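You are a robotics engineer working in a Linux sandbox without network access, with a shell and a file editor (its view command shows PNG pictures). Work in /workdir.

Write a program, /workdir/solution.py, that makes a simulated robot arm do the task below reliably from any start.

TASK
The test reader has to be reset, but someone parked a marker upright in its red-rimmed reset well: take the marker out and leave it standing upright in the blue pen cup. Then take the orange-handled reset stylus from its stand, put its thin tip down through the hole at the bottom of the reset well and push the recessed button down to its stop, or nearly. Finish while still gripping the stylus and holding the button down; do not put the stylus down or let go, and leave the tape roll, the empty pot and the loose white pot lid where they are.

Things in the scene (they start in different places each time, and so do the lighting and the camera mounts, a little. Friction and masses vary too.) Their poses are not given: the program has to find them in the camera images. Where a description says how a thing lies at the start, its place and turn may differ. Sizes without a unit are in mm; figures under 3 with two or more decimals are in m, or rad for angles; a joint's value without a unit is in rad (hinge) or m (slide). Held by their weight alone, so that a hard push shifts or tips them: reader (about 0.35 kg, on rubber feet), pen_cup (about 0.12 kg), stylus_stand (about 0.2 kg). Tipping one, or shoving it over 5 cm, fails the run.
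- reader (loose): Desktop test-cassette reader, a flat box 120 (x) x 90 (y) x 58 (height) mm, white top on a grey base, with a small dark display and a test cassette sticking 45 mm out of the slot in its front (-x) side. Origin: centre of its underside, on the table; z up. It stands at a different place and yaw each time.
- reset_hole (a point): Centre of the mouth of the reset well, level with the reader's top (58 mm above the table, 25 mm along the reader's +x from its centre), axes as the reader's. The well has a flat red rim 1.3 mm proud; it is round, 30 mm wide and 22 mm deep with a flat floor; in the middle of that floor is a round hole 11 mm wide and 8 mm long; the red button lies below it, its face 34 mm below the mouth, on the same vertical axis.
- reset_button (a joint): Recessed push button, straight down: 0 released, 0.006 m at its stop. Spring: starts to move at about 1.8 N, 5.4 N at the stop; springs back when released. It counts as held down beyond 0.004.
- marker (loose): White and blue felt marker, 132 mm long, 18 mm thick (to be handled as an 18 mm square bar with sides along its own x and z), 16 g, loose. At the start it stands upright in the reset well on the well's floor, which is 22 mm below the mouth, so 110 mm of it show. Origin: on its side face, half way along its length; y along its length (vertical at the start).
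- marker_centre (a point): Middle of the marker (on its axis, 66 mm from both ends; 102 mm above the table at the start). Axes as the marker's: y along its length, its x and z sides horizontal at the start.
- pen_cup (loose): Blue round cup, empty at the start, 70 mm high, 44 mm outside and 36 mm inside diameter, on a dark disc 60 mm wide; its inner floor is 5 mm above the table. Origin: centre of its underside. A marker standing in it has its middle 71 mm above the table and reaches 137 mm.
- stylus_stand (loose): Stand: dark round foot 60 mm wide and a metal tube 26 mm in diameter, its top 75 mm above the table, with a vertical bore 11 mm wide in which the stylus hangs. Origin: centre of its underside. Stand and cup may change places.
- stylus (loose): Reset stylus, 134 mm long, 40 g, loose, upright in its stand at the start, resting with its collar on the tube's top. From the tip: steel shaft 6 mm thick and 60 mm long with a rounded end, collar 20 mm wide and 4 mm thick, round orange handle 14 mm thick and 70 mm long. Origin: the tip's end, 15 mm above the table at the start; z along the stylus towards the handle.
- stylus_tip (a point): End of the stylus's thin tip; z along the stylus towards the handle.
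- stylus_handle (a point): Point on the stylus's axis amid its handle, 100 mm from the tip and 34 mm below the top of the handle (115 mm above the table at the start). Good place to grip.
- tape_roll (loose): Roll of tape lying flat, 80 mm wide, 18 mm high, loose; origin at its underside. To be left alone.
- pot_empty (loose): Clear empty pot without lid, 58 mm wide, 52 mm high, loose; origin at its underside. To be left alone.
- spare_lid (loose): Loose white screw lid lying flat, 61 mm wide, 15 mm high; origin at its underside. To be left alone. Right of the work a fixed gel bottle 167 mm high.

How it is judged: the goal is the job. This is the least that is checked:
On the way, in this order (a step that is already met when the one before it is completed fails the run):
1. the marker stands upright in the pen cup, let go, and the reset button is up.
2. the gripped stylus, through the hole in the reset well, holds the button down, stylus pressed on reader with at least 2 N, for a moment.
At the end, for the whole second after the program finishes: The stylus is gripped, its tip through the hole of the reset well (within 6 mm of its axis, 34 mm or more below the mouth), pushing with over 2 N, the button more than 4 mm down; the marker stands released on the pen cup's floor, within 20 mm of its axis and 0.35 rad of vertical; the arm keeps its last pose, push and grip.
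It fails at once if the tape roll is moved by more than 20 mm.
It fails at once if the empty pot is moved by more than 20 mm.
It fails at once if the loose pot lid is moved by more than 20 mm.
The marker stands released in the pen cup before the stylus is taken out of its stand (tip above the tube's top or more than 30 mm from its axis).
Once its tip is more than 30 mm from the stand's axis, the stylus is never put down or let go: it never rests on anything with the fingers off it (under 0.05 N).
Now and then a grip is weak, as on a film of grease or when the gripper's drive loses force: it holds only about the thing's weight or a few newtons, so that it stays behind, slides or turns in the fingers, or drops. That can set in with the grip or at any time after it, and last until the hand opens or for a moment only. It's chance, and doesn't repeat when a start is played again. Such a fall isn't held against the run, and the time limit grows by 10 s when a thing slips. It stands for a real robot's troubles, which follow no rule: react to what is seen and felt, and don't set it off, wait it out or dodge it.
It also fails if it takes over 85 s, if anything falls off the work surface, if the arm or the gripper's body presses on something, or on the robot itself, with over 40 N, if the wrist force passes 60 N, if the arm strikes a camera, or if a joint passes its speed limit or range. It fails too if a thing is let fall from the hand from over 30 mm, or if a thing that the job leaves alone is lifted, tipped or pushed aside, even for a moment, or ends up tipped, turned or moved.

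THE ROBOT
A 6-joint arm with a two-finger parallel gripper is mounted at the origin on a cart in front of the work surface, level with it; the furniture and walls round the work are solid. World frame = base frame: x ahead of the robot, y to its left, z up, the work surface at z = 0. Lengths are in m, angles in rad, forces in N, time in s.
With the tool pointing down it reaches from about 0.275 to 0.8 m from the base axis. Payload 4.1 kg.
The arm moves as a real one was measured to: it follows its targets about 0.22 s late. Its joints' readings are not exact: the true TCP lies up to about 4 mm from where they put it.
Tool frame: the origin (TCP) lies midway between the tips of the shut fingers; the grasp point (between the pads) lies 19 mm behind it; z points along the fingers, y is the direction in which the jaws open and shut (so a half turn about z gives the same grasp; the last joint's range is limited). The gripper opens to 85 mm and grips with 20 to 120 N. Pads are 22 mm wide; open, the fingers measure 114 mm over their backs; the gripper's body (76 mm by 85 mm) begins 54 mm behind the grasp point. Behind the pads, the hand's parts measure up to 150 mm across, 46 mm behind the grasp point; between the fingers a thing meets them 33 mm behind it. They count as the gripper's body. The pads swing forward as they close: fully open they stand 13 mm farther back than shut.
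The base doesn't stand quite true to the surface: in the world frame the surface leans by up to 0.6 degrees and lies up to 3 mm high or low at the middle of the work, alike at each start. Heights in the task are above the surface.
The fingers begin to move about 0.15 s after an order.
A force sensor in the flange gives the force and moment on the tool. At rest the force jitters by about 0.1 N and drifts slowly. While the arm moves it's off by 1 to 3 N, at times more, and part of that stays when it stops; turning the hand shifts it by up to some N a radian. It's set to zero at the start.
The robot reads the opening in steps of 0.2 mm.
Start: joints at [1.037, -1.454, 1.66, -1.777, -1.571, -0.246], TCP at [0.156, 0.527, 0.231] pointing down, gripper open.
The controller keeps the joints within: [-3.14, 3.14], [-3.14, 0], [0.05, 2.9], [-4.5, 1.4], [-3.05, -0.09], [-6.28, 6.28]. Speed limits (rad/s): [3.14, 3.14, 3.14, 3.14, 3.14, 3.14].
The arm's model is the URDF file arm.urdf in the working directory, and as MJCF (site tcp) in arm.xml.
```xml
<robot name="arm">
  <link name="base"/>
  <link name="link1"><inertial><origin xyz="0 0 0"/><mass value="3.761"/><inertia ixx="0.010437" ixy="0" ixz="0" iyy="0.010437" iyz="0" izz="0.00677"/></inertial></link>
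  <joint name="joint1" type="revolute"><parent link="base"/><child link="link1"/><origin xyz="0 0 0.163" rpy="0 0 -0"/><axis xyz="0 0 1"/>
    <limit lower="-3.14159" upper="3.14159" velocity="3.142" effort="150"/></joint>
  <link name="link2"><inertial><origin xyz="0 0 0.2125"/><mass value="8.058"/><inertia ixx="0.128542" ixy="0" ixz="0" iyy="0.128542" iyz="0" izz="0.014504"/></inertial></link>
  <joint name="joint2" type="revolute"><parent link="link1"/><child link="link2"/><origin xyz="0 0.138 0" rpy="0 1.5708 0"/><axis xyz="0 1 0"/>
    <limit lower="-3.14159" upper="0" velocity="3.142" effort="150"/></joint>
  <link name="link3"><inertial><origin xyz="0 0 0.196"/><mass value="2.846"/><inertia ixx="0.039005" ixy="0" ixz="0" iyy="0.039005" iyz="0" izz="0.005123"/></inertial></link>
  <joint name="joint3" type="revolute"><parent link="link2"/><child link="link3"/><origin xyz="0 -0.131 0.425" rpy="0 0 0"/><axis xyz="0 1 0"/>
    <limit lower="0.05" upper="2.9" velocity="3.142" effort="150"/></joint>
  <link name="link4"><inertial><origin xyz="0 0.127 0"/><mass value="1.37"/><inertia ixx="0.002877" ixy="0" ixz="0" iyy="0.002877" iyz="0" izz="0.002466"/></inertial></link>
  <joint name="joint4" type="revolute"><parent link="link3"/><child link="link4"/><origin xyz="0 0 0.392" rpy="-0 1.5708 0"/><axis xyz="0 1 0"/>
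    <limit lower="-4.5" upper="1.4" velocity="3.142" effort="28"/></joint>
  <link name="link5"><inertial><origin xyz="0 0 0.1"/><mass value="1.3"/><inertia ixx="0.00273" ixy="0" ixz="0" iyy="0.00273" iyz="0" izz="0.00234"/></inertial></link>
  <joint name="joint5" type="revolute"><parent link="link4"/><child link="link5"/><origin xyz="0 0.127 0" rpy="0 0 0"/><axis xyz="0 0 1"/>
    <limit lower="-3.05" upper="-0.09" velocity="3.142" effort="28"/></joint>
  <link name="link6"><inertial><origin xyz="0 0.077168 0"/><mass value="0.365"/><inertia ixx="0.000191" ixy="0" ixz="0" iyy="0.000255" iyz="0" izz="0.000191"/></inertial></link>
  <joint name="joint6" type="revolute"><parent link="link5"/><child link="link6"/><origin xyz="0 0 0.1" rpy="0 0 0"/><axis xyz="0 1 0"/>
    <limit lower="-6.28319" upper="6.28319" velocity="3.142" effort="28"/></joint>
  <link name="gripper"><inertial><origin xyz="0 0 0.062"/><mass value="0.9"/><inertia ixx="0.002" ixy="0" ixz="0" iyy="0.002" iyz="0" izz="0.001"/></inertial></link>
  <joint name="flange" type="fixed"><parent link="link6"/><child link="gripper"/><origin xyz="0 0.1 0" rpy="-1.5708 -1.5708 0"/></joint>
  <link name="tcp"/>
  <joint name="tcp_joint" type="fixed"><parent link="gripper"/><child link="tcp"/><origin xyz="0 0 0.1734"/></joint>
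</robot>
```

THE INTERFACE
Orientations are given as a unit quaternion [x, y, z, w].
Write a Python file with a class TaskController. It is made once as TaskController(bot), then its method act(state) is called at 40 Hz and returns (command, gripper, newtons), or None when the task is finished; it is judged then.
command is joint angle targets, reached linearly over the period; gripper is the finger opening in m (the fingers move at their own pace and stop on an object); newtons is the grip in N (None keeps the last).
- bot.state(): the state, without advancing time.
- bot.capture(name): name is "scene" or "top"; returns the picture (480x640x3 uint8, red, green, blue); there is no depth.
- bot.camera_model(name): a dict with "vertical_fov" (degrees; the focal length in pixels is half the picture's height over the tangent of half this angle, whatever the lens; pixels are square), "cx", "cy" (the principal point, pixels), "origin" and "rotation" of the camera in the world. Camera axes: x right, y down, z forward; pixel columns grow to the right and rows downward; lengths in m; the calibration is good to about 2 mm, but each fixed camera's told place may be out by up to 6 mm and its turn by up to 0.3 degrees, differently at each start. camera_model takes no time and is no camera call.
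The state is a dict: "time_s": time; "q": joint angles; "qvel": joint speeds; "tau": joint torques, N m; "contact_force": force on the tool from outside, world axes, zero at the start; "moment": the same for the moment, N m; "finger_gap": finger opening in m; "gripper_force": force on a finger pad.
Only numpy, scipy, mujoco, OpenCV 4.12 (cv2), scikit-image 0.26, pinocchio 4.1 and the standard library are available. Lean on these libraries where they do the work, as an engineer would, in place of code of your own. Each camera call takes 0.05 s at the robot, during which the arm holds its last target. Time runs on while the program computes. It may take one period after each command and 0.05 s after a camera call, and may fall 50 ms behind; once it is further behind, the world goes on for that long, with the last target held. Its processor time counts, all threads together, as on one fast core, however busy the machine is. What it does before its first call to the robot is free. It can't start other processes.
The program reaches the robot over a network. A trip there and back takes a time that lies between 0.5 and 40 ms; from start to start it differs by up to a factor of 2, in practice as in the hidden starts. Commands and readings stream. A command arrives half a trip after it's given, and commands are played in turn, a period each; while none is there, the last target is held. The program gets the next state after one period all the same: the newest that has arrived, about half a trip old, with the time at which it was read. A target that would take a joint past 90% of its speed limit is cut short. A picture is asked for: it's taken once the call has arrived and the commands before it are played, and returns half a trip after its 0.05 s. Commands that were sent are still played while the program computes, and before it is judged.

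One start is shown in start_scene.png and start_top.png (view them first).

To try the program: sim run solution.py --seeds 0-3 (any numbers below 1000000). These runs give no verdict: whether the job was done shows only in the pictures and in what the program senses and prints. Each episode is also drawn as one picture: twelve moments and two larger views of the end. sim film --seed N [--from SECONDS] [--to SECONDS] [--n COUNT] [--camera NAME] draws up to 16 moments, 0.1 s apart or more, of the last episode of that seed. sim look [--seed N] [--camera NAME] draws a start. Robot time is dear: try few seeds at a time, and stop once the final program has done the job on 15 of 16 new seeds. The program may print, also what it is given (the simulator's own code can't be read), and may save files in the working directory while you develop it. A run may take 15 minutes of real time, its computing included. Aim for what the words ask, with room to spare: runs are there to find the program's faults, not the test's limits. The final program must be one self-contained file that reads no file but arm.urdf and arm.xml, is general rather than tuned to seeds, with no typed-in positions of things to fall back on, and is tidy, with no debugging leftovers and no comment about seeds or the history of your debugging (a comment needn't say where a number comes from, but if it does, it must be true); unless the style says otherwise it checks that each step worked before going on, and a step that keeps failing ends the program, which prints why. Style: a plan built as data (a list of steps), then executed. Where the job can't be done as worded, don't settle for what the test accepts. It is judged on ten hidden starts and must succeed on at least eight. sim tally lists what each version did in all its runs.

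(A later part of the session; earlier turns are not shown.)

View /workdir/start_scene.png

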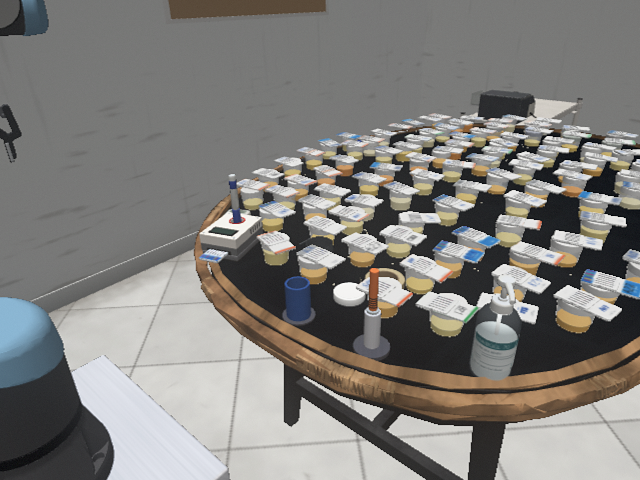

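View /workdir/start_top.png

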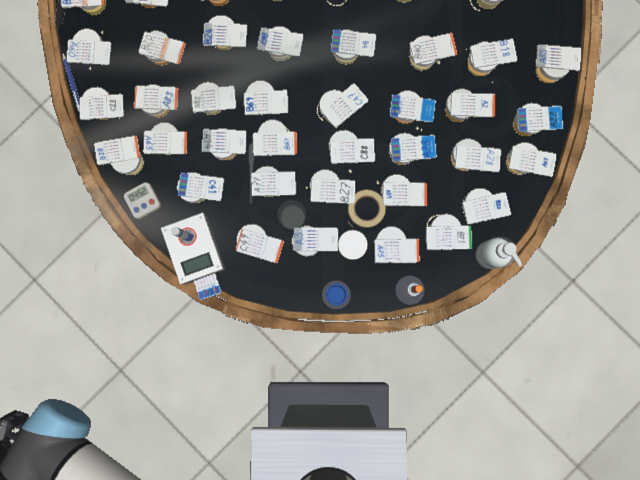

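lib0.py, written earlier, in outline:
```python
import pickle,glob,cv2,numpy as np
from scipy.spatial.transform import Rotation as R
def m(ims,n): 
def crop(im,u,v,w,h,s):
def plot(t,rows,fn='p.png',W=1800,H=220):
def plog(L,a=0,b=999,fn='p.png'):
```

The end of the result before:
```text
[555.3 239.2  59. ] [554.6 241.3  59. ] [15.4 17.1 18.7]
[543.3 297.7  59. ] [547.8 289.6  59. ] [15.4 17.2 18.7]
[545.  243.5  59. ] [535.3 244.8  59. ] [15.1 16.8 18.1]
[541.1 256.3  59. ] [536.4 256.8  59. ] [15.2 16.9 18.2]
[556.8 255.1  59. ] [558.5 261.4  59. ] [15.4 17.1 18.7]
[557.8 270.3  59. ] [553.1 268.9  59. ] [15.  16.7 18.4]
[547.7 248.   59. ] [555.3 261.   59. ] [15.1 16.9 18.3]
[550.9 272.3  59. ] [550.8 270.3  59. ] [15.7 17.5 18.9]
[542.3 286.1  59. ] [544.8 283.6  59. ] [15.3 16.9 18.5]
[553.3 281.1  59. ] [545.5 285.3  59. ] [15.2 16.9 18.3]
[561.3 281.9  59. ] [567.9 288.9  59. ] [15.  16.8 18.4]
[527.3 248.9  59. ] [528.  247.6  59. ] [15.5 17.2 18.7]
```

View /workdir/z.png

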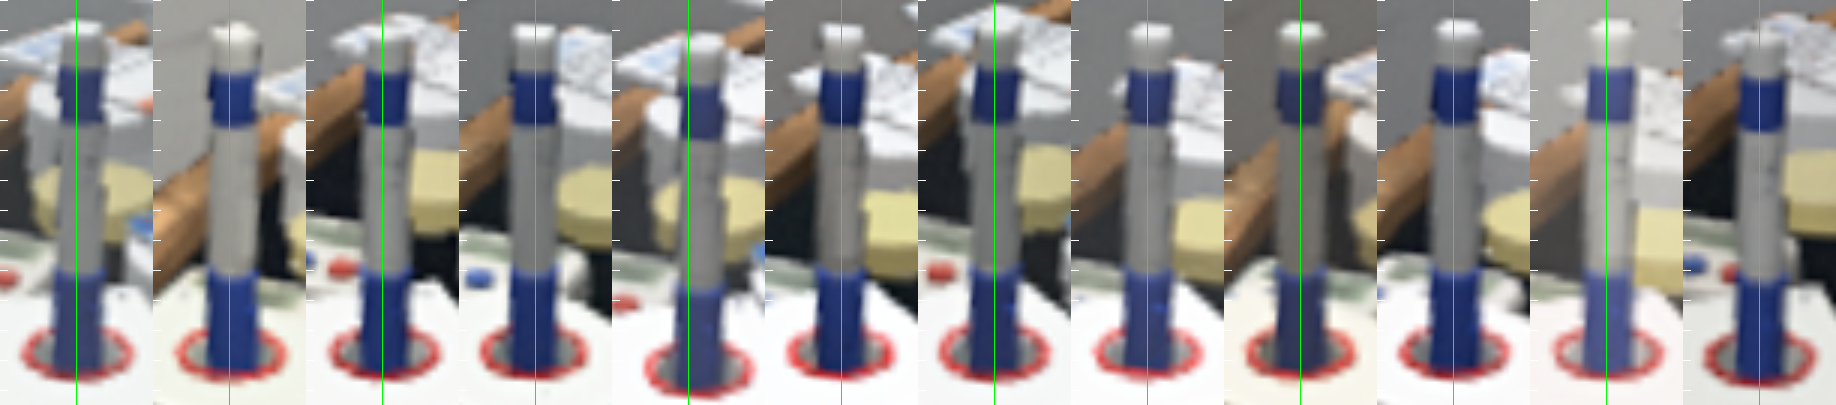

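```bash
cd /workdir; cat > solution.py <<'E'
"""Move the marker from the reset well to the pen cup, then hold the reset button down with the stylus.

The job is the list PLAN at the end of this file; TaskController executes it step by step.
Every step checks its own result, and the plan says where to take the job up again if it failed.

The cameras' told poses are too coarse for the 11 mm hole, so the robot first shows them its own
hand and fits cameras, joint offsets and the places of the things together.
"""
import copy
from collections import Counter
from dataclasses import dataclass
from typing import Callable

import cv2
import mujoco
import numpy as np
from scipy.optimize import least_squares, minimize
from scipy.spatial.transform import Rotation

cv2.setNumThreads(1)

PERIOD = 0.025
UP = np.array([0.0, 0.0, 1.0])
REACH = (0.275, 0.8)
MAX_JOINT_SPEED = 2.0
LENS_K1 = {"top": -0.016, "scene": 0.0}     # radial distortion, fitted to pictures of the hand

PAD_CENTRE = 0.019          # behind the TCP
GRIP_FORCE = 50.0
HOVER = 0.205               # TCP height that clears everything on the table

RIM_HEIGHT = 0.0593
WELL_MOUTH, WELL_FLOOR, BUTTON_FACE = 0.058, 0.036, 0.024      # above the table
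WELL_RADIUS, SHAFT_RADIUS, BUTTON_TRAVEL = 0.015, 0.003, 0.006
PRESS_FORCE = 8.0           # the button's spring takes 5.4 N at the stop
CUP_FLOOR, CUP_RIM = 0.005, 0.070
STAND_TOP, STYLUS_REST = 0.075, 0.015


class StepFailed(Exception):
    """A step's check did not pass."""


def require(condition, reason):
    if not condition:
        raise StepFailed(reason)


def unit(v):
    return v / np.linalg.norm(v)


def flat(v):
    return np.array([v[0], v[1], 0.0])


def heading(v):
    return np.arctan2(v[1], v[0])


def turn(rotvec):
    return Rotation.from_rotvec(rotvec).as_matrix()


def turn_onto(a, b):
    """The smallest rotation that takes unit vector a to unit vector b."""
    return Rotation.align_vectors([b], [a])[0].as_matrix()


def pointing_down(jaw_yaw):
    """Tool axes with the fingers straight down and the jaws opening along jaw_yaw."""
    y = np.array([np.cos(jaw_yaw), np.sin(jaw_yaw), 0.0])
    return np.column_stack([np.cross(y, -UP), y, -UP])


def wrap(angle, period):
    return (angle + period / 2) % period - period / 2


# ------------------------------------------------------------------------------------------ arm

class Arm:
    """Kinematics of the arm; offsets are the estimated errors of the joint readings."""

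    def __init__(self):
        self.model = mujoco.MjModel.from_xml_path("arm.xml")
        self.data = mujoco.MjData(self.model)
        self.offsets = np.zeros(6)

    def pose(self, q):
        self.data.qpos[:] = q + self.offsets
        mujoco.mj_kinematics(self.model, self.data)
        return self.data.site_xpos[0].copy(), self.data.site_xmat[0].reshape(3, 3).copy()

    def wrist_frame(self, q):
        """The TCP, with axes fixed to the wrist housing: x away from the forearm, z up the tool."""
        position, axes = self.pose(q)
        outward = self.data.body("link5").xmat.reshape(3, 3)[:, 2]
        return position, np.column_stack([outward, np.cross(outward, axes[:, 2]), -axes[:, 2]])

    def solve(self, position, axes, q):
        q = np.array(q, float)
        jacobian = np.zeros((6, 6))
        for _ in range(60):
            p, r = self.pose(q)
            error = np.r_[position - p, Rotation.from_matrix(axes @ r.T).as_rotvec()]
            if np.abs(error).max() < 2e-6:
                low, high = self.model.jnt_range.T
                require(np.all((q > low + 0.02) & (q < high - 0.02)), "a joint would leave its range")
                return q
            mujoco.mj_comPos(self.model, self.data)
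            mujoco.mj_jacSite(self.model, self.data, jacobian[:3], jacobian[3:], 0)
            step = np.linalg.solve(jacobian, error)
            q += step * min(1.0, 0.3 / np.abs(step).max())
        raise StepFailed("a pose is out of reach")


# --------------------------------------------------------------------------------------- vision

class Camera:
    def __init__(self, model, k1):
        self.origin = np.array(model["origin"], float)
        self.axes = Rotation.from_quat(model["rotation"]).as_matrix()
        self.focal = 240 / np.tan(np.radians(model["vertical_fov"]) / 2)
        self.centre = np.array([model["cx"], model["cy"]])
        self.k1 = k1

    def corrected(self, delta):
        camera = copy.copy(self)
        camera.origin = self.origin + delta[:3]
        camera.axes = turn(delta[3:]) @ self.axes
        return camera

    def project(self, points):
        local = (points - self.origin) @ self.axes
        xy = local[..., :2] / local[..., 2:]
        return self.centre + self.focal * xy * (1 + self.k1 * (xy * xy).sum(-1, keepdims=True))

    def at_height(self, pixel, z):
        """The point at height z that is seen at this pixel."""
        xy = (np.asarray(pixel) - self.centre) / self.focal
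        ray = self.axes @ np.append(xy / (1 + self.k1 * xy @ xy), 1)
        return self.origin + ray * (z - self.origin[2]) / ray[2]


def colour_map(picture, colour):
    """How much each pixel has of a colour, from 0 to 1, largely regardless of brightness."""
    def ramp(x, zero, one):
        return np.clip((x - zero) / (one - zero), 0, 1)

    r, g, b = cv2.split(picture.astype(np.float32))
    if colour in ("red", "orange"):
        hue = (g - b) / np.maximum(r - b, 1)
        if colour == "red":
            return ramp((r - g) / (r + 10), 0.1, 0.6) * ramp(hue, 0.25, 0.12)
        return ramp((r - b) / (r + 10), 0.3, 0.6) * ramp(hue, 0.1, 0.2) * ramp(hue, 0.72, 0.58) \
            * ramp((r - g) / (r + 10), 0.2, 0.32)
    hue = (b - g) / np.maximum(b - r, 1)
    if colour == "blue":
        return ramp((b - r) / (b + 25), 0.12, 0.42) * ramp(hue, 0.3, 0.5)
    return ramp((b - r) / (b + 10), 0.08, 0.22) * ramp(hue, 0.55, 0.45) * ramp(b, 35, 50)   # pale blue


def circle(height, radius, slant=0.0):
    angles = np.linspace(0, 2 * np.pi, 24, endpoint=False)
    x, y = radius * np.cos(angles), radius * np.sin(angles)
    return np.column_stack([x, y, height + slant * x])


def cylinder(low, high, radius):
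    return np.vstack([circle(low, radius), circle(high, radius)])


@dataclass(frozen=True)
class Shape:
    """How a thing looks: convex pieces, each as (corner points, amount of the colour)."""
    colour: str
    pieces: tuple

    def placed(self, origin, axes=np.eye(3)):
        return [(origin + points @ axes.T, value) for points, value in self.pieces]


@dataclass(frozen=True)
class Rod:
    """A thing to be handled. Its foot is the end that belongs at the bottom."""
    name: str
    shape: Shape
    length: float
    thickness: float
    grip_at: float          # from the foot


MARKER = Rod("marker", Shape("blue", (
    (cylinder(0, 0.053, 0.0088), 1), (cylinder(0.053, 0.102, 0.008), 0),
    (cylinder(0.102, 0.120, 0.008), 1), (cylinder(0.120, 0.132, 0.007), 0))), 0.132, 0.018, 0.106)
STYLUS = Rod("stylus", Shape("orange", (
    (cylinder(0.060, 0.064, 0.010), 0), (cylinder(0.064, 0.088, 0.007), 0.8),
    (cylinder(0.088, 0.134, 0.007), 1))), 0.134, 0.014, 0.107)
CUP = Shape("blue", ((cylinder(0.004, CUP_RIM, 0.022), 1),))
WELL = Shape("red", ((circle(RIM_HEIGHT, 0.0188), 1), (circle(RIM_HEIGHT + 1e-4, 0.015), 0),
                     (cylinder(RIM_HEIGHT, 0.168, 0.0085), 0)))
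WRIST_CAP = Shape("pale blue", ((np.vstack([circle(0.3355, 0.0312, -0.04), circle(0.325, 0.0357, -0.09),
                                            circle(0.2983, 0.0393, -0.43)]) - [0.0012, 0, 0], 1),))

# What is looked for at the start: shape, and the height of its origin and of its middle above the table.
LANDMARKS = {"well": (WELL, 0.0, RIM_HEIGHT), "cup": (CUP, 0.0, 0.037), "stand": (STYLUS.shape, STYLUS_REST, 0.12)}


def window_around(camera, pieces, margin):
    """Pixel box (low corner, high corner) round the coloured pieces."""
    pixels = camera.project(np.vstack([points for points, value in pieces if value]))
    return np.floor(pixels.min(0)).astype(int) - margin, np.ceil(pixels.max(0)).astype(int) + margin + 1


def cut(image, low, high):
    """The box of an image, black where it lies outside."""
    return cv2.warpAffine(image, np.float32([[1, 0, -low[0]], [0, 1, -low[1]]]), tuple(map(int, high - low)),
                          flags=cv2.INTER_NEAREST)


def draw(camera, pieces, low, high):
    """The colour map that these pieces would give in a pixel box."""
    fine = 4
    size = tuple(map(int, high - low))
    canvas = np.zeros((size[1] * fine, size[0] * fine), np.uint8)
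    for points, value in sorted(pieces, key=lambda piece: -np.linalg.norm(piece[0].mean(0) - camera.origin)):
        corners = ((camera.project(points) - low + 0.5) * fine - 0.5) * 16
        cv2.fillConvexPoly(canvas, cv2.convexHull(np.rint(corners).astype(np.int32)), int(255 * value), shift=4)
    coarse = cv2.resize(canvas.astype(np.float32) / 255, size, interpolation=cv2.INTER_AREA)
    return cv2.GaussianBlur(coarse, (0, 0), 0.6)


def best_shift(image, template):
    """Sub-pixel shift from the centred position at which a template matches best, and the score."""
    scores = cv2.matchTemplate(image, template, cv2.TM_CCOEFF_NORMED)
    i, j = np.unravel_index(scores.argmax(), scores.shape)
    if not (0 < i < scores.shape[0] - 1 and 0 < j < scores.shape[1] - 1):
        return np.zeros(2), 0.0

    def vertex(a, b, c):
        return 0.5 * (a - c) / min(a - 2 * b + c, -1e-9)

    peak = np.array([j + vertex(*scores[i, j - 1:j + 2]), i + vertex(*scores[i - 1:i + 2, j])])
    return peak - (np.array(scores.shape[::-1]) - 1) / 2, float(scores[i, j])


def match(camera, colours, pieces, search):
    """By how many pixels the pieces appear shifted from where they are expected, and the score."""
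    low, high = window_around(camera, pieces, 4)
    return best_shift(cut(colours, low - search, high + search), draw(camera, pieces, low, high))


def find_landmark(cameras, pictures, shape, origin_height, middle_height):
    """The blob of the right colour that has the right shape in both cameras: (rough origin, pixels of its middle)."""
    maps = {name: colour_map(picture, shape.colour) for name, picture in pictures.items()}
    mask = cv2.dilate((maps["top"] > 0.5).astype(np.uint8), np.ones((3, 3), np.uint8))
    _, _, stats, centroids = cv2.connectedComponentsWithStats(mask)
    best_score, best = 0.0, None
    for centroid, area in zip(centroids[1:], stats[1:, cv2.CC_STAT_AREA]):
        middle = cameras["top"].at_height(centroid, middle_height)
        if area < 25 or not REACH[0] < np.linalg.norm(flat(middle)) < REACH[1]:
            continue
        pixels, scores = {}, []
        for name, search in (("top", 8), ("scene", 20)):
            pieces = shape.placed(flat(middle) + origin_height * UP)
            shift, score = match(cameras[name], maps[name], pieces, search)
            pixels[name] = cameras[name].project(middle) + shift
            scores.append(score)
            if name == "top":
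                middle = cameras[name].at_height(pixels[name], middle_height)
        if min(scores) > best_score:
            best_score, best = min(scores), (middle, pixels)
    return best if best_score > 0.55 else None


def find_reader_yaw(camera, picture, well):
    """The dark display lies on the white top, straight towards the reader's front from the well."""
    angles = np.radians(np.arange(360.0))
    along, across = np.meshgrid(np.linspace(-0.070, -0.050, 9), np.linspace(-0.04, 0.04, 33))
    display = (np.abs(across) < 0.029).ravel().astype(float)
    grey = cv2.cvtColor(picture, cv2.COLOR_RGB2GRAY).astype(np.float32)
    spots = (along + 1j * across).ravel() * np.exp(1j * angles)[:, None]
    points = flat(well) + np.stack([spots.real, spots.imag, np.full(spots.shape, well[2] + WELL_MOUTH)], -1)
    samples = cv2.remap(grey, camera.project(points).astype(np.float32), None, cv2.INTER_LINEAR)
    return angles[np.argmin(samples @ (display - display.mean()))]


def find_pads(camera, picture, position, axes):
    """The shut pads, seen edge on, are two light stripes: (their upper end in tool axes, its pixel), or None."""
    cell = 0.0005
    end = np.array([0.0049 * np.sign((camera.origin - position) @ axes[:, 0]), 0.0, -0.034])
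    y, z = np.meshgrid(np.arange(-60, 61) * cell, np.arange(-52, 92) * cell)
    points = position + (end + np.stack([0 * y, y, z], -1)) @ axes.T
    grey = np.minimum(picture.astype(np.float32).mean(2), 150)
    patch = cv2.remap(grey, camera.project(points).astype(np.float32), None, cv2.INTER_LINEAR)
    y, z = y[40:-40, 40:-40], z[40:-40, 40:-40]
    stripes = ((np.abs(y) > 0.0009) & (np.abs(y) < 0.0072) & (z > 0)).astype(np.float32)
    shift, score = best_shift(patch, cv2.GaussianBlur(stripes, (0, 0), 1.3))
    if score < 0.7:
        return None
    return end, camera.project(position + axes @ (end + cell * np.r_[0, shift]))


def adjust(cameras, arm, hand_views, landmark_views):
    """Bundle adjustment. Sets the arm's offsets; returns the cameras and the table point under each landmark.

    hand_views: (camera name, frame function, joint angles, point in that frame, pixel).
    landmark_views: name -> (rough middle, pixel in each camera).
    """
    names = list(landmark_views)
    rough = np.array([landmark_views[name][0] for name in names])
    spread = np.r_[np.full(12, 0.003), np.full(5, 0.0025), np.tile([0.05, 0.05, 0.004], len(names))]

    def unpack(x):
        x = x * spread
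        arm.offsets = np.append(x[12:17], 0.0)
        fitted = {"top": cameras["top"].corrected(x[:6]), "scene": cameras["scene"].corrected(x[6:12])}
        return fitted, rough + x[17:].reshape(-1, 3)

    def residuals(x):
        fitted, middles = unpack(x)
        errors = []
        for camera, frame, q, point, pixel in hand_views:
            position, axes = frame(q)
            errors.append(fitted[camera].project(position + axes @ point) - pixel)
        for name, middle in zip(names, middles):
            errors += [fitted[camera].project(middle) - pixel for camera, pixel in landmark_views[name][1].items()]
        return np.r_[np.ravel(errors) / 0.25, x]

    fit = least_squares(residuals, np.zeros(len(spread)), loss="soft_l1", f_scale=2.5, max_nfev=15)
    fitted, middles = unpack(fit.x)
    error = 0.25 * np.sqrt(np.mean(fit.fun[:-len(spread)] ** 2))
    return fitted, {name: middle - LANDMARKS[name][2] * UP for name, middle in zip(names, middles)}, error


def fit_pose(views, pieces_at, spread, starts):
    """Parameters at which pieces_at(parameters) looks most like the views, and the mean score.

    views: (camera, colour map). spread: how far each parameter is expected to be from its start.
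    """
    def score(x, boxes):
        pieces = pieces_at(x)
        total = 0.0
        for camera, low, high, seen in boxes:
            drawn = draw(camera, pieces, low, high)
            total += (drawn * seen).sum() / np.sqrt((drawn * drawn).sum() * (seen * seen).sum() + 1.0)
        return total / len(boxes)

    def boxes_round(xs):
        boxes = []
        for camera, colours in views:
            low, high = window_around(camera, [piece for x in xs for piece in pieces_at(x)], 5)
            boxes.append((camera, low, high, cv2.GaussianBlur(cut(colours, low, high), (0, 0), 0.5)))
        return boxes

    boxes = boxes_round(starts)
    start = np.array(max(starts, key=lambda x: score(x, boxes)), float)
    boxes = boxes_round([start])
    count = len(start)
    fit = minimize(lambda u: 0.002 * u @ u - score(start + u * spread, boxes), np.zeros(count), method="Nelder-Mead",
                   options={"initial_simplex": np.vstack([np.zeros(count), np.eye(count)]) - 0.25,
                            "xatol": 0.04, "fatol": 0.001, "maxfev": 35 * count})
    best = start + fit.x * spread
    return best, score(best, boxes)


def finger_pieces(position, axes, gap):
    """The two fingers as boxes that hide what is behind them."""
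    return [(position + np.array([[x, side * y, z] for x in (-0.011, 0.011) for y in (gap / 2, gap / 2 + 0.012)
                                  for z in (-0.06, 0.0)]) @ axes.T, 0) for side in (-1, 1)]


# ---------------------------------------------------------------------------------------- robot

class Robot:
    """Motion and sensing. Whatever takes time is a generator that yields once per control period."""

    def __init__(self, bot):
        self.bot = bot
        self.arm = Arm()
        self.state = bot.state()
        self.target = np.array(self.state["q"], float)
        self.opening = 0.085
        self.zero = np.zeros(6)
        self.recent = []

    def sense(self, state):
        self.state = state
        self.recent = self.recent[-7:] + [np.r_[state["contact_force"], state["moment"]]]

    def pose(self):
        return self.arm.pose(self.state["q"])

    def target_pose(self):
        return self.arm.pose(self.target)

    def tare(self):
        self.zero = np.mean(self.recent, axis=0)

    def load(self, samples=2):
        """Force and moment since the last tare."""
        return np.mean(self.recent[-samples:], axis=0) - self.zero

    def aim(self, position, axes):
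        self.target = self.arm.solve(position, axes, self.target)

    def wait(self, seconds):
        for _ in range(round(seconds / PERIOD)):
            yield

    def settle(self, tolerance=4e-4):
        for _ in range(40):
            if np.abs(self.state["q"] - self.target).max() < tolerance:
                return
            yield

    def move(self, position, axes=None, speed=0.35, stop_if=None):
        """Straight, smooth move at about this mean speed. Returns False if stop_if() cut it short."""
        start, start_axes = self.target_pose()
        rotvec = np.zeros(3) if axes is None else Rotation.from_matrix(axes @ start_axes.T).as_rotvec()
        distance, angle = np.linalg.norm(position - start), np.linalg.norm(rotvec)
        joint_way = np.abs(self.arm.solve(position, turn(rotvec) @ start_axes, self.target) - self.target).max()
        seconds = max(distance / speed, np.sqrt(distance / 0.3), np.sqrt(angle / 1.5),
                      1.9 * joint_way / MAX_JOINT_SPEED, 0.1)
        for u in np.linspace(0, 1, int(seconds / PERIOD) + 2)[1:]:
            s = u ** 3 * (10 - 15 * u + 6 * u * u)
            self.aim(start + s * (position - start), turn(s * rotvec) @ start_axes)
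            yield
            if stop_if and stop_if():
                self.halt()
                return False
        return True

    def move_by(self, offset, **options):
        return (yield from self.move(self.target_pose()[0] + offset, **options))

    def creep(self, offset, speed, stop_if):
        """Move at a steady speed until stop_if(). Returns the TCP at that moment, or None at the end of the way."""
        start, axes = self.target_pose()
        ticks = int(np.linalg.norm(offset) / speed / PERIOD) + 1
        for tick in range(1, ticks + 14):
            self.aim(start + offset * min(1.0, tick / ticks), axes)
            yield
            if stop_if():
                self.halt()
                return self.pose()[0]
        return None

    def halt(self):
        """The arm lags its target, so stopping means taking the target back to where the arm is."""
        self.target = np.array(self.state["q"], float)

    def fingers(self, opening):
        """Open or close, and wait until the fingers have stopped."""
        self.opening = opening
        yield from self.wait(0.25)
        for _ in range(12):
            gap = self.state["finger_gap"]
            yield from self.wait(0.1)
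            if abs(self.state["finger_gap"] - gap) < 3e-4:
                return

    def pictures(self, *names):
        pictures = {name: self.bot.capture(name) for name in names or ("top", "scene")}
        self.state = self.bot.state()
        return pictures


# ------------------------------------------------------------------------------------------ job

class Job:
    """What is known about the scene, and the actions that the plan is made of."""

    def __init__(self, bot):
        self.robot = Robot(bot)
        self.cameras = {name: Camera(bot.camera_model(name), k1) for name, k1 in LENS_K1.items()}
        self.landmark_views = {}
        self.places = {}        # landmark -> point on the table under it
        self.reader_yaw = None
        self.lying = {}         # rod name -> (foot, axis) in the world, when last seen outside the hand
        self.held = None        # (foot, axis) of the gripped rod, in tool axes

    # --- looking

    def survey(self):
        pictures = self.robot.pictures()
        for name, description in LANDMARKS.items():
            view = find_landmark(self.cameras, pictures, *description)
            require(view, f"the {name} was not found in the pictures")
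            self.landmark_views[name] = view
            self.places[name] = flat(view[0])
        self.reader_yaw = find_reader_yaw(self.cameras["top"], pictures["top"], self.places["well"])
        yield

    def calibrate(self):
        """Show the cameras the wrist cap and the shut pads, low over each place of work and higher up."""
        robot, arm = self.robot, self.robot.arm
        well, cup, stand = (self.places[name] for name in ("well", "cup", "stand"))
        near, far = sorted((cup, stand), key=lambda place: np.linalg.norm(place - well))
        spots = [0.6 * well + 0.4 * near + 0.33 * UP, 0.3 * near + 0.7 * far + 0.3 * UP,
                 far + HOVER * UP, near + HOVER * UP, well + HOVER * UP]
        robot.opening = 0.0
        views = []
        for spot in spots:
            yield from robot.move(spot, pointing_down(heading(spot - self.cameras["scene"].origin) - np.pi / 2))
            yield from robot.settle()
            pictures = robot.pictures()
            q = np.array(robot.state["q"])
            pads = find_pads(self.cameras["scene"], pictures["scene"], *arm.pose(q))
            if pads:
                views.append(("scene", arm.pose, q, *pads))
            position, axes = arm.wrist_frame(q)
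            shift, score = match(self.cameras["top"], colour_map(pictures["top"], WRIST_CAP.colour),
                                 WRIST_CAP.placed(position, axes), 16)
            if score > 0.8:
                point = 0.32 * UP
                views.append(("top", arm.wrist_frame, q, point, self.cameras["top"].project(position + axes @ point) + shift))
        seen = Counter(view[0] for view in views)
        require(min(seen["top"], seen["scene"]) >= 3, "the cameras did not see the hand often enough")
        cameras, places, error = adjust(self.cameras, arm, views, self.landmark_views)
        require(error < 0.8, f"the calibration leaves an error of {error:.1f} pixels")
        self.cameras, self.places = cameras, places
        self.lying = {MARKER.name: (places["well"] + WELL_FLOOR * UP, UP),
                      STYLUS.name: (places["stand"] + STYLUS_REST * UP, UP)}
        print(f"calibrated to {error:.2f} px from {len(views)} views of the hand")

    def look_in_hand(self, rod):
        """Measure how the rod sits between the pads, where it can slide two ways and turn one way."""
        robot = self.robot
        yield from robot.settle(1e-3)
        self.require_grip(rod)
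        picture = robot.pictures("scene")["scene"]
        position, axes = robot.pose()
        foot, axis = self.held
        pivot = np.array([0, 0, -PAD_CENTRE])
        fingers = finger_pieces(position, axes, rod.thickness)

        def seat(x):
            swing = turn([0, x[2], 0])
            return pivot + swing @ (foot - pivot - x[0] * axis + x[1] * np.cross(axis, [0, 1, 0])), swing @ axis

        def pieces_at(x):
            f, a = seat(x)
            return rod.shape.placed(position + axes @ f, turn_onto(UP, axes @ a)) + fingers

        starts = [(slide, 0, swing) for slide in np.arange(-0.008, 0.045, 0.008) for swing in (-0.3, -0.15, 0, 0.15, 0.3)]
        views = [(self.cameras["scene"], colour_map(picture, rod.shape.colour))]
        x, score = fit_pose(views, pieces_at, np.array([0.004, 0.001, 0.04]), starts)
        print("DBG in hand", rod.name, (x * 1e3).round(1), round(score, 2))
        require(score > 0.5, f"the {rod.name} is not seen in the hand")
        return x

    # --- handling a rod

    def jaw_yaw_at_row(self):
        """Jaws across the line from cup to stand, so that the hand stays clear of the neighbour."""
        return wrap(heading(self.places["cup"] - self.places["stand"]) + np.pi / 2, np.pi)

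    def gripping(self, rod):
        return self.robot.state["finger_gap"] > 0.6 * rod.thickness

    def require_grip(self, rod):
        require(self.gripping(rod), f"the {rod.name} has slipped out of the hand")

    def foot(self):
        position, axes = self.robot.pose()
        return position + axes @ self.held[0]

    def tool_pose_for(self, foot, jaw_yaw=None):
        """The tool pose that puts the held rod upright with its foot at this point."""
        axes = self.robot.target_pose()[1] if jaw_yaw is None else pointing_down(jaw_yaw)
        axes = turn_onto(axes @ self.held[1], UP) @ axes
        return foot - axes @ self.held[0], axes

    def grasp(self, rod):
        robot = self.robot
        foot, axis = self.lying[rod.name]
        yaw = wrap(self.reader_yaw, np.pi / 2) if rod is MARKER else self.jaw_yaw_at_row()
        axes = turn_onto(UP, axis) @ pointing_down(yaw)
        position = foot + (rod.grip_at - PAD_CENTRE) * axis
        robot.opening = rod.thickness + 0.03
        yield from robot.move(position + axis * (HOVER - position[2]), axes)
        yield from robot.settle(3e-3)
        robot.tare()
        arrived = yield from robot.move(position, speed=0.08, stop_if=lambda: robot.load()[2] > 6)
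        require(arrived, f"the hand met something on its way down to the {rod.name}")
        yield from robot.settle()
        robot.tare()
        yield from robot.fingers(0.0)
        print("DBG grasp", rod.name, robot.state["finger_gap"], robot.state["gripper_force"], robot.load().round(2))
        require(0.7 < robot.state["finger_gap"] / rod.thickness < 1.5, f"the fingers did not close on the {rod.name}")
        position, axes = robot.pose()
        self.held = (axes.T @ (foot - position) * [1, 0, 1], unit(axes.T @ axis * [1, 0, 1]))

    def lift(self, rod, height):
        robot = self.robot
        yield from robot.move_by(UP * (height - self.foot()[2]), speed=0.08)
        yield from self.look_in_hand(rod)

    def carry(self, rod, place, height, obstacle):
        robot = self.robot
        goal = self.places[place] + height * UP
        yaw = self.jaw_yaw_at_row()
        yield from robot.move(*self.tool_pose_for(goal, yaw), speed=0.25)
        yield from self.look_in_hand(rod)

    def stand_marker_in_cup(self):
        robot = self.robot
        floor = self.places["cup"] + CUP_FLOOR * UP
        robot.tare()
        clear = yield from robot.move(*self.tool_pose_for(floor + 0.005 * UP), speed=0.05, stop_if=lambda: robot.load()[2] > 3)
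        require(clear, "the marker met the cup's rim")
        yield from robot.settle(1e-3)
        robot.tare()
        touch = yield from robot.creep(-0.012 * UP, 0.006, lambda: robot.load()[2] > 1.5)
        print("DBG cup", ((self.foot() - floor) * 1e3).round(1), robot.load().round(2))
        require(touch is not None, "the marker did not reach the cup's floor")
        yield from robot.wait(0.3)

    def release(self):
        robot = self.robot
        yield from robot.fingers(0.045)
        self.held = None
        yield from robot.move(flat(robot.target_pose()[0]) + HOVER * UP, speed=0.15)

    # --- the button

    def insert(self):
        robot = self.robot
        well = self.places["well"]
        robot.tare()
        clear = yield from robot.move(*self.tool_pose_for(well + (WELL_FLOOR + 0.005) * UP), speed=0.05, stop_if=lambda: robot.load()[2] > 3)
        require(clear, "the stylus missed the well")
        yield from robot.settle(1e-3)
        yield from robot.wait(0.2)
        robot.tare()
        touch = yield from robot.creep(-0.025 * UP, 0.006, lambda: robot.load()[2] > 1.5)
        print("DBG insert", ((self.foot() - well) * 1e3).round(1), robot.load().round(2))
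        require(self.foot()[2] - well[2] < 0.029, "the tip missed the hole")

    def press(self):
        robot = self.robot
        well = self.places["well"]
        touch = yield from robot.creep(-0.01 * UP, 0.003, lambda: robot.load()[2] > PRESS_FORCE)
        yield from robot.wait(1)
        print("DBG press", ((self.foot() - well) * 1e3).round(1), robot.load().round(2))
        robot.pictures()


@dataclass(frozen=True)
class Step:
    name: str
    action: Callable
    arguments: tuple = ()
    retry_from: str = ""        # by default the step itself
    tries: int = 1


PLAN = [
    Step("survey", Job.survey),
    Step("calibrate", Job.calibrate),
    Step("grasp marker", Job.grasp, (MARKER,)),
    Step("lift marker", Job.lift, (MARKER, 0.09)),
    Step("carry marker", Job.carry, (MARKER, "cup", 0.085, "stand")),
    Step("stand marker in cup", Job.stand_marker_in_cup),
    Step("release marker", Job.release),
    Step("grasp stylus", Job.grasp, (STYLUS,)),
    Step("lift stylus", Job.lift, (STYLUS, 0.09)),
    Step("carry stylus", Job.carry, (STYLUS, "well", 0.08, "cup")),
    Step("insert", Job.insert),
    Step("press", Job.press),
]


class TaskController:
    def __init__(self, bot):
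        self.job = Job(bot)
        self.ticks = self.execute(PLAN)

    def execute(self, plan):
        names = [step.name for step in plan]
        failures = Counter()
        index = 0
        while index < len(plan):
            step = plan[index]
            print("DBG", round(self.job.robot.state["time_s"], 1), step.name)
            try:
                yield from step.action(self.job, *step.arguments)
                index += 1
            except StepFailed as reason:
                failures[step.name] += 1
                print(f"{self.job.robot.state['time_s']:.1f} s: '{step.name}' failed: {reason}")
                if failures[step.name] >= step.tries:
                    print(f"giving up: '{step.name}' failed {failures[step.name]} times")
                    return
                index = names.index(step.retry_from or step.name)
        print("done: the marker is in the cup and the button is held down")

    def act(self, state):
        robot = self.job.robot
        robot.sense(state)
        try:
            next(self.ticks)
        except StopIteration:
            return None
        return robot.target, robot.opening, GRIP_FORCE
E
cat > devtail.txt <<'E'

import pickle, os
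_TC=TaskController
class _Bot:
    def __init__(s,b): s.b=b; s.shots=[]
    def state(s): return s.b.state()
    def camera_model(s,n): return s.b.camera_model(n)
    def capture(s,n):
        im=s.b.capture(n); s.shots.append((n,dict(s.b.state()),im)); return im
class TaskController(_TC):
    def __init__(s,bot):
        s.b=_Bot(bot); s.log=[]; super().__init__(s.b)
    def act(s,st):
        try: out=super().act(st)
        except Exception:
            import traceback; print(traceback.format_exc()); out=None
        r=s.job.robot; s.log.append((dict(st),r.target.copy(),r.opening))
        if out is None:
            fn='data/r%03d.pkl'%len([f for f in os.listdir('data') if f[0]=='r']); print('LOG',fn)
            s.b.capture('top'); s.b.capture('scene')
            print('DBG places',{k:(v*1e3).round(1).tolist() for k,v in s.job.places.items()},(r.arm.offsets*1e3).round(1),round(s.job.reader_yaw or 0,2))
            pickle.dump(dict(log=s.log,shots=s.b.shots,places=s.job.places,offsets=r.arm.offsets,cal={k:vars(c) for k,c in s.job.cameras.items()},cams={n:s.b.camera_model(n) for n in('scene','top')}),open(fn,'wb'))
        return out
E
cat > run.sh <<'E'
cd /workdir; cat solution.py devtail.txt > dev.py; sim run dev.py --seeds $1
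E
python3 - <<'E'
from lib0 import D
import solution as S, numpy as np, time
for d in D:
    cams={n:S.Camera(d[n+'_m'],k) for n,k in S.LENS_K1.items()}; t=time.time(); o=[]
    for n,de in S.LANDMARKS.items():
        v=S.find_landmark(cams,{n:d[n] for n in cams},*de); 
        sc=[round(S.match(cams[c],S.colour_map(d[c],de[0].colour),de[0].placed(S.flat(v[0])+de[1]*S.UP),20)[1],2) for c in cams]
        o.append((n,(v[0][:2]*1e3).round().tolist(),sc))
        if n=='well': y=S.find_reader_yaw(cams['top'],d['top'],S.flat(v[0]))
    print(o,round(np.degrees(y)),round(time.time()-t,2))
E
```

```text
[('well', [555.0, 239.0], [0.9, 0.82]), ('cup', [453.0, 32.0], [0.99, 0.98]), ('stand', [458.0, -231.0], [0.93, 0.83])] 337 0.06
[('well', [543.0, 298.0], [0.9, 0.71]), ('cup', [439.0, 40.0], [0.99, 0.97]), ('stand', [423.0, -95.0], [0.92, 0.91])] 21 0.05
[('well', [545.0, 244.0], [0.89, 0.74]), ('cup', [442.0, -51.0], [0.99, 0.97]), ('stand', [453.0, -214.0], [0.94, 0.92])] 341 0.06
[('well', [541.0, 256.0], [0.9, 0.8]), ('cup', [464.0, -258.0], [0.99, 0.96]), ('stand', [436.0, 70.0], [0.9, 0.91])] 4 0.05
[('well', [557.0, 255.0], [0.91, 0.76]), ('cup', [431.0, 9.0], [0.99, 0.96]), ('stand', [431.0, -143.0], [0.87, 0.84])] 340 0.06
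[('well', [558.0, 270.0], [0.92, 0.85]), ('cup', [433.0, -77.0], [0.99, 0.97]), ('stand', [450.0, -205.0], [0.83, 0.89])] 350 0.05
[('well', [548.0, 248.0], [0.92, 0.87]), ('cup', [441.0, -25.0], [0.97, 0.96]), ('stand', [440.0, 67.0], [0.88, 0.86])] 354 0.05
[('well', [551.0, 272.0], [0.92, 0.82]), ('cup', [440.0, -201.0], [0.99, 0.97]), ('stand', [438.0, 62.0], [0.7, 0.86])] 347 0.06
[('well', [542.0, 286.0], [0.92, 0.83]), ('cup', [437.0, -206.0], [0.99, 0.91]), ('stand', [444.0, 81.0], [0.86, 0.87])] 13 0.05
[('well', [553.0, 281.0], [0.92, 0.81]), ('cup', [465.0, -240.0], [0.99, 0.96]), ('stand', [445.0, -61.0], [0.67, 0.92])] 13 0.06
[('well', [561.0, 282.0], [0.93, 0.75]), ('cup', [439.0, -75.0], [0.98, 0.97]), ('stand', [454.0, 59.0], [0.9, 0.87])] 343 0.05
[('well', [527.0, 249.0], [0.89, 0.88]), ('cup', [426.0, 1.0], [0.99, 0.98]), ('stand', [421.0, -107.0], [0.92, 0.93])] 338 0.05
```

```bash
cd /workdir; python3 - <<'E'
from lib0 import D
import solution as S, numpy as np
for d in D:
    cams={n:S.Camera(d[n+'_m'],k) for n,k in S.LENS_K1.items()}
    v=S.find_landmark(cams,{n:d[n] for n in cams},*S.LANDMARKS['stand']); u=cams['top'].project(S.flat(v[0])+.149*S.UP).round().astype(int)
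    r,g,b=d['top'][u[1],u[0]].astype(float); print(r,g,b,round((r-b)/(r+10),2),round((g-b)/(r-b),2),round((r-g)/(r+10),2))
E
sh run.sh 1-2
```

```text
243.0 151.0 73.0 0.67 0.46 0.36
241.0 149.0 73.0 0.67 0.45 0.37
244.0 148.0 70.0 0.69 0.45 0.38
242.0 158.0 87.0 0.62 0.46 0.33
232.0 165.0 80.0 0.63 0.56 0.28
220.0 163.0 80.0 0.61 0.59 0.25
215.0 152.0 80.0 0.6 0.53 0.28
224.0 174.0 83.0 0.6 0.65 0.21
226.0 167.0 84.0 0.6 0.58 0.25
226.0 177.0 92.0 0.57 0.63 0.21
242.0 154.0 86.0 0.62 0.44 0.35
237.0 138.0 66.0 0.69 0.42 0.4
seed 1: ran (10.17 s, 0.18 s of it while the program computed)
  peaks (forces smoothed over 0.04 s; joint_speed as a share of its limit): {'wrist_N': 1.64, 'joint_speed': 0.39}
  printed:
    DBG 0.0 survey
    DBG 0.2 calibrate
    8.6 s: 'calibrate' failed: the calibration leaves an error of 1.1 pixels
    giving up: 'calibrate' failed 1 times
    LOG data/r000.pkl
    DBG places {'well': [543.2, 298.0, 0.0], 'cup': [438.7, 40.2, 0.0], 'stand': [422.8, -94.9, 0.0]} [-3.8 -3.5  0.2  1.7  2.7  0. ] 0.37
seed 2: ran (36.46 s, 0.11 s of it while the program computed)
  peaks (forces smoothed over 0.04 s; joint_speed as a share of its limit): {'wrist_N': 11.35, 'joint_speed': 0.44}
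  printed:
    DBG 0.0 survey
    DBG 0.2 calibrate
    calibrated to 0.16 px from 10 views of the hand
    DBG 8.8 grasp marker
    DBG grasp marker 0.01704 53.128180503845215 [-0.03 -0.08 -0.18  0.    0.   -0.  ]
    DBG 12.0 lift marker
    DBG in hand marker [-0.   0.3 66.5] 0.96
    DBG 13.2 carry marker
    DBG in hand marker [2.4 0.4 3.5] 0.79
    DBG 15.1 stand marker in cup
    DBG cup [ 0.1 -0.  -0.8] [-0.68  0.86  4.52  0.1   0.27  0.01]
    DBG 18.4 release marker
    DBG 19.8 grasp stylus
    DBG grasp stylus 0.01278 48.65783751010895 [-0.09  0.07  1.6   0.03  0.01  0.  ]
    DBG 23.3 lift stylus
    DBG in hand stylus [-0.6  0.7 11.9] 0.88
    DBG 24.8 carry stylus
    DBG in hand stylus [ 0.5  0.8 19.9] 0.94
    DBG 27.1 insert
    DBG insert [ 0.   0.  24.6] [-0.41 -0.01  1.68 -0.01  0.16 -0.  ]
    DBG 31.4 press
    DBG press [ 0.6  0.2 18.9] [-1.05 -0.35  5.01 -0.07  0.37 -0.  ]
    done: the marker is in the cup and the button is held down
    LOG data/r001.pkl
    DBG places {'well': [541.3, 241.5, -3.2], 'cup': [438.7, -53.9, -4.1], 'stand': [448.7, -216.8, -4.6]} [-5.  -1.3  1.   1.1  2.2  0. ] 5.95
seed 1 drawn, picture: /workdir/pics/film_19_1.png
seed 2 drawn, picture: /workdir/pics/film_19_2.png
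2 run
```

```bash
cd /workdir; cat > offcal.py <<'E'
from lib0 import *
import solution as S, sys
np.set_printoptions(precision=2,suppress=True,linewidth=160)
def cal(fn,verbose=True):
    E=pickle.load(open('data/%s.pkl'%fn,'rb')); sh=E['shots']; A=S.Arm()
    cams={n:S.Camera(E['cams'][n],k) for n,k in S.LENS_K1.items()}
    lv={n:S.find_landmark(cams,{s[0]:s[2] for s in sh[:2]},*de) for n,de in S.LANDMARKS.items()}
    V=[];sc=[]
    for n,st,im in sh[2:12]:
        q=st['q']
        if n=='scene':
            p=S.find_pads(cams[n],im,*A.pose(q))
            if p: V.append((n,A.pose,q,*p))
        else:
            p,a=A.wrist_frame(q); s,c=S.match(cams[n],S.colour_map(im,'pale blue'),S.WRIST_CAP.placed(p,a),16); sc.append(c)
            if c>.8: V.append((n,A.wrist_frame,q,.32*S.UP,cams[n].project(p+a@(.32*S.UP))+s))
    c,pl,e=S.adjust(cams,A,V,lv)
    print(fn,round(e,2),len(V),np.array(sc),A.offsets*1e3,[round(v[2]*1e3,1) for v in pl.values()])
    if verbose:
        for n,f,q,pt,u in V: p,a=f(q); print(n,u,c[n].project(p+a@pt)-u)
        for k,(mid,px) in lv.items():
            for n in px: print(k,n,c[n].project(pl[k]+S.LANDMARKS[k][2]*S.UP)-px[n])
if __name__=='__main__':
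    for f in sys.argv[1:]: cal(f)
E
python3 offcal.py r000 r001; python3 - <<'E'
from lib0 import *
plog(pickle.load(open('data/r001.pkl','rb'))['log'],9)
E
```

View /workdir/p.png

View /workdir/pics/film_19_2.png

```text
r000 1.07 10 [0.98 0.97 0.97 0.96 0.98] [-3.82 -3.46  0.18  1.7   2.7   0.  ] [np.float64(-31.5), np.float64(0.1), np.float64(-2.1)]
top [147.7  219.34] [0.08 0.06]
scene [234.32  71.29] [-0.14  0.15]
top [368.85 282.18] [-0.01  0.02]
scene [311.03 124.43] [-0.27 -0.12]
top [393.36 285.57] [-0.05 -0.  ]
scene [331.33 199.64] [ 0.39 -0.02]
top [289.44 274.86] [0.07 0.06]
scene [273.09 172.44] [0.24 0.17]
top [ 91.87 197.61] [-0.59  0.03]
scene [224.9 127. ] [0.32 0.38]
well top [ 0.89 -0.27]
well scene [-5.25 -2.68]
cup top [-0.07  0.05]
cup scene [0.08 0.03]
stand top [ 0.   -0.01]
stand scene [-0.01  0.01]
r001 0.16 10 [0.97 0.98 0.97 0.97 0.94] [-5.05 -1.26  0.97  0.98  2.15  0.  ] [np.float64(-3.1), np.float64(-4.0), np.float64(-4.5)]
top [216.04 216.33] [-0.11  0.06]
scene [261.48  69.49] [0.04 0.25]
top [462.97 258.95] [0.15 0.03]
scene [382.42 130.18] [-0.13 -0.08]
top [483.92 259.98] [ 0.21 -0.04]
scene [409.08 208.19] [0.11 0.07]
top [362.98 270.57] [-0.46 -0.25]
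scene [313.87 177.91] [ 0.03 -0.11]
top [142.09 198.98] [0.09 0.27]
scene [242.35 124.26] [ 0.11 -0.02]
well top [ 0.17 -0.2 ]
well scene [-0.3  -0.02]
cup top [ 0.08 -0.05]
cup scene [-0.08 -0.03]
stand top [-0.19  0.18]
stand scene [ 0.19 -0.04]
```

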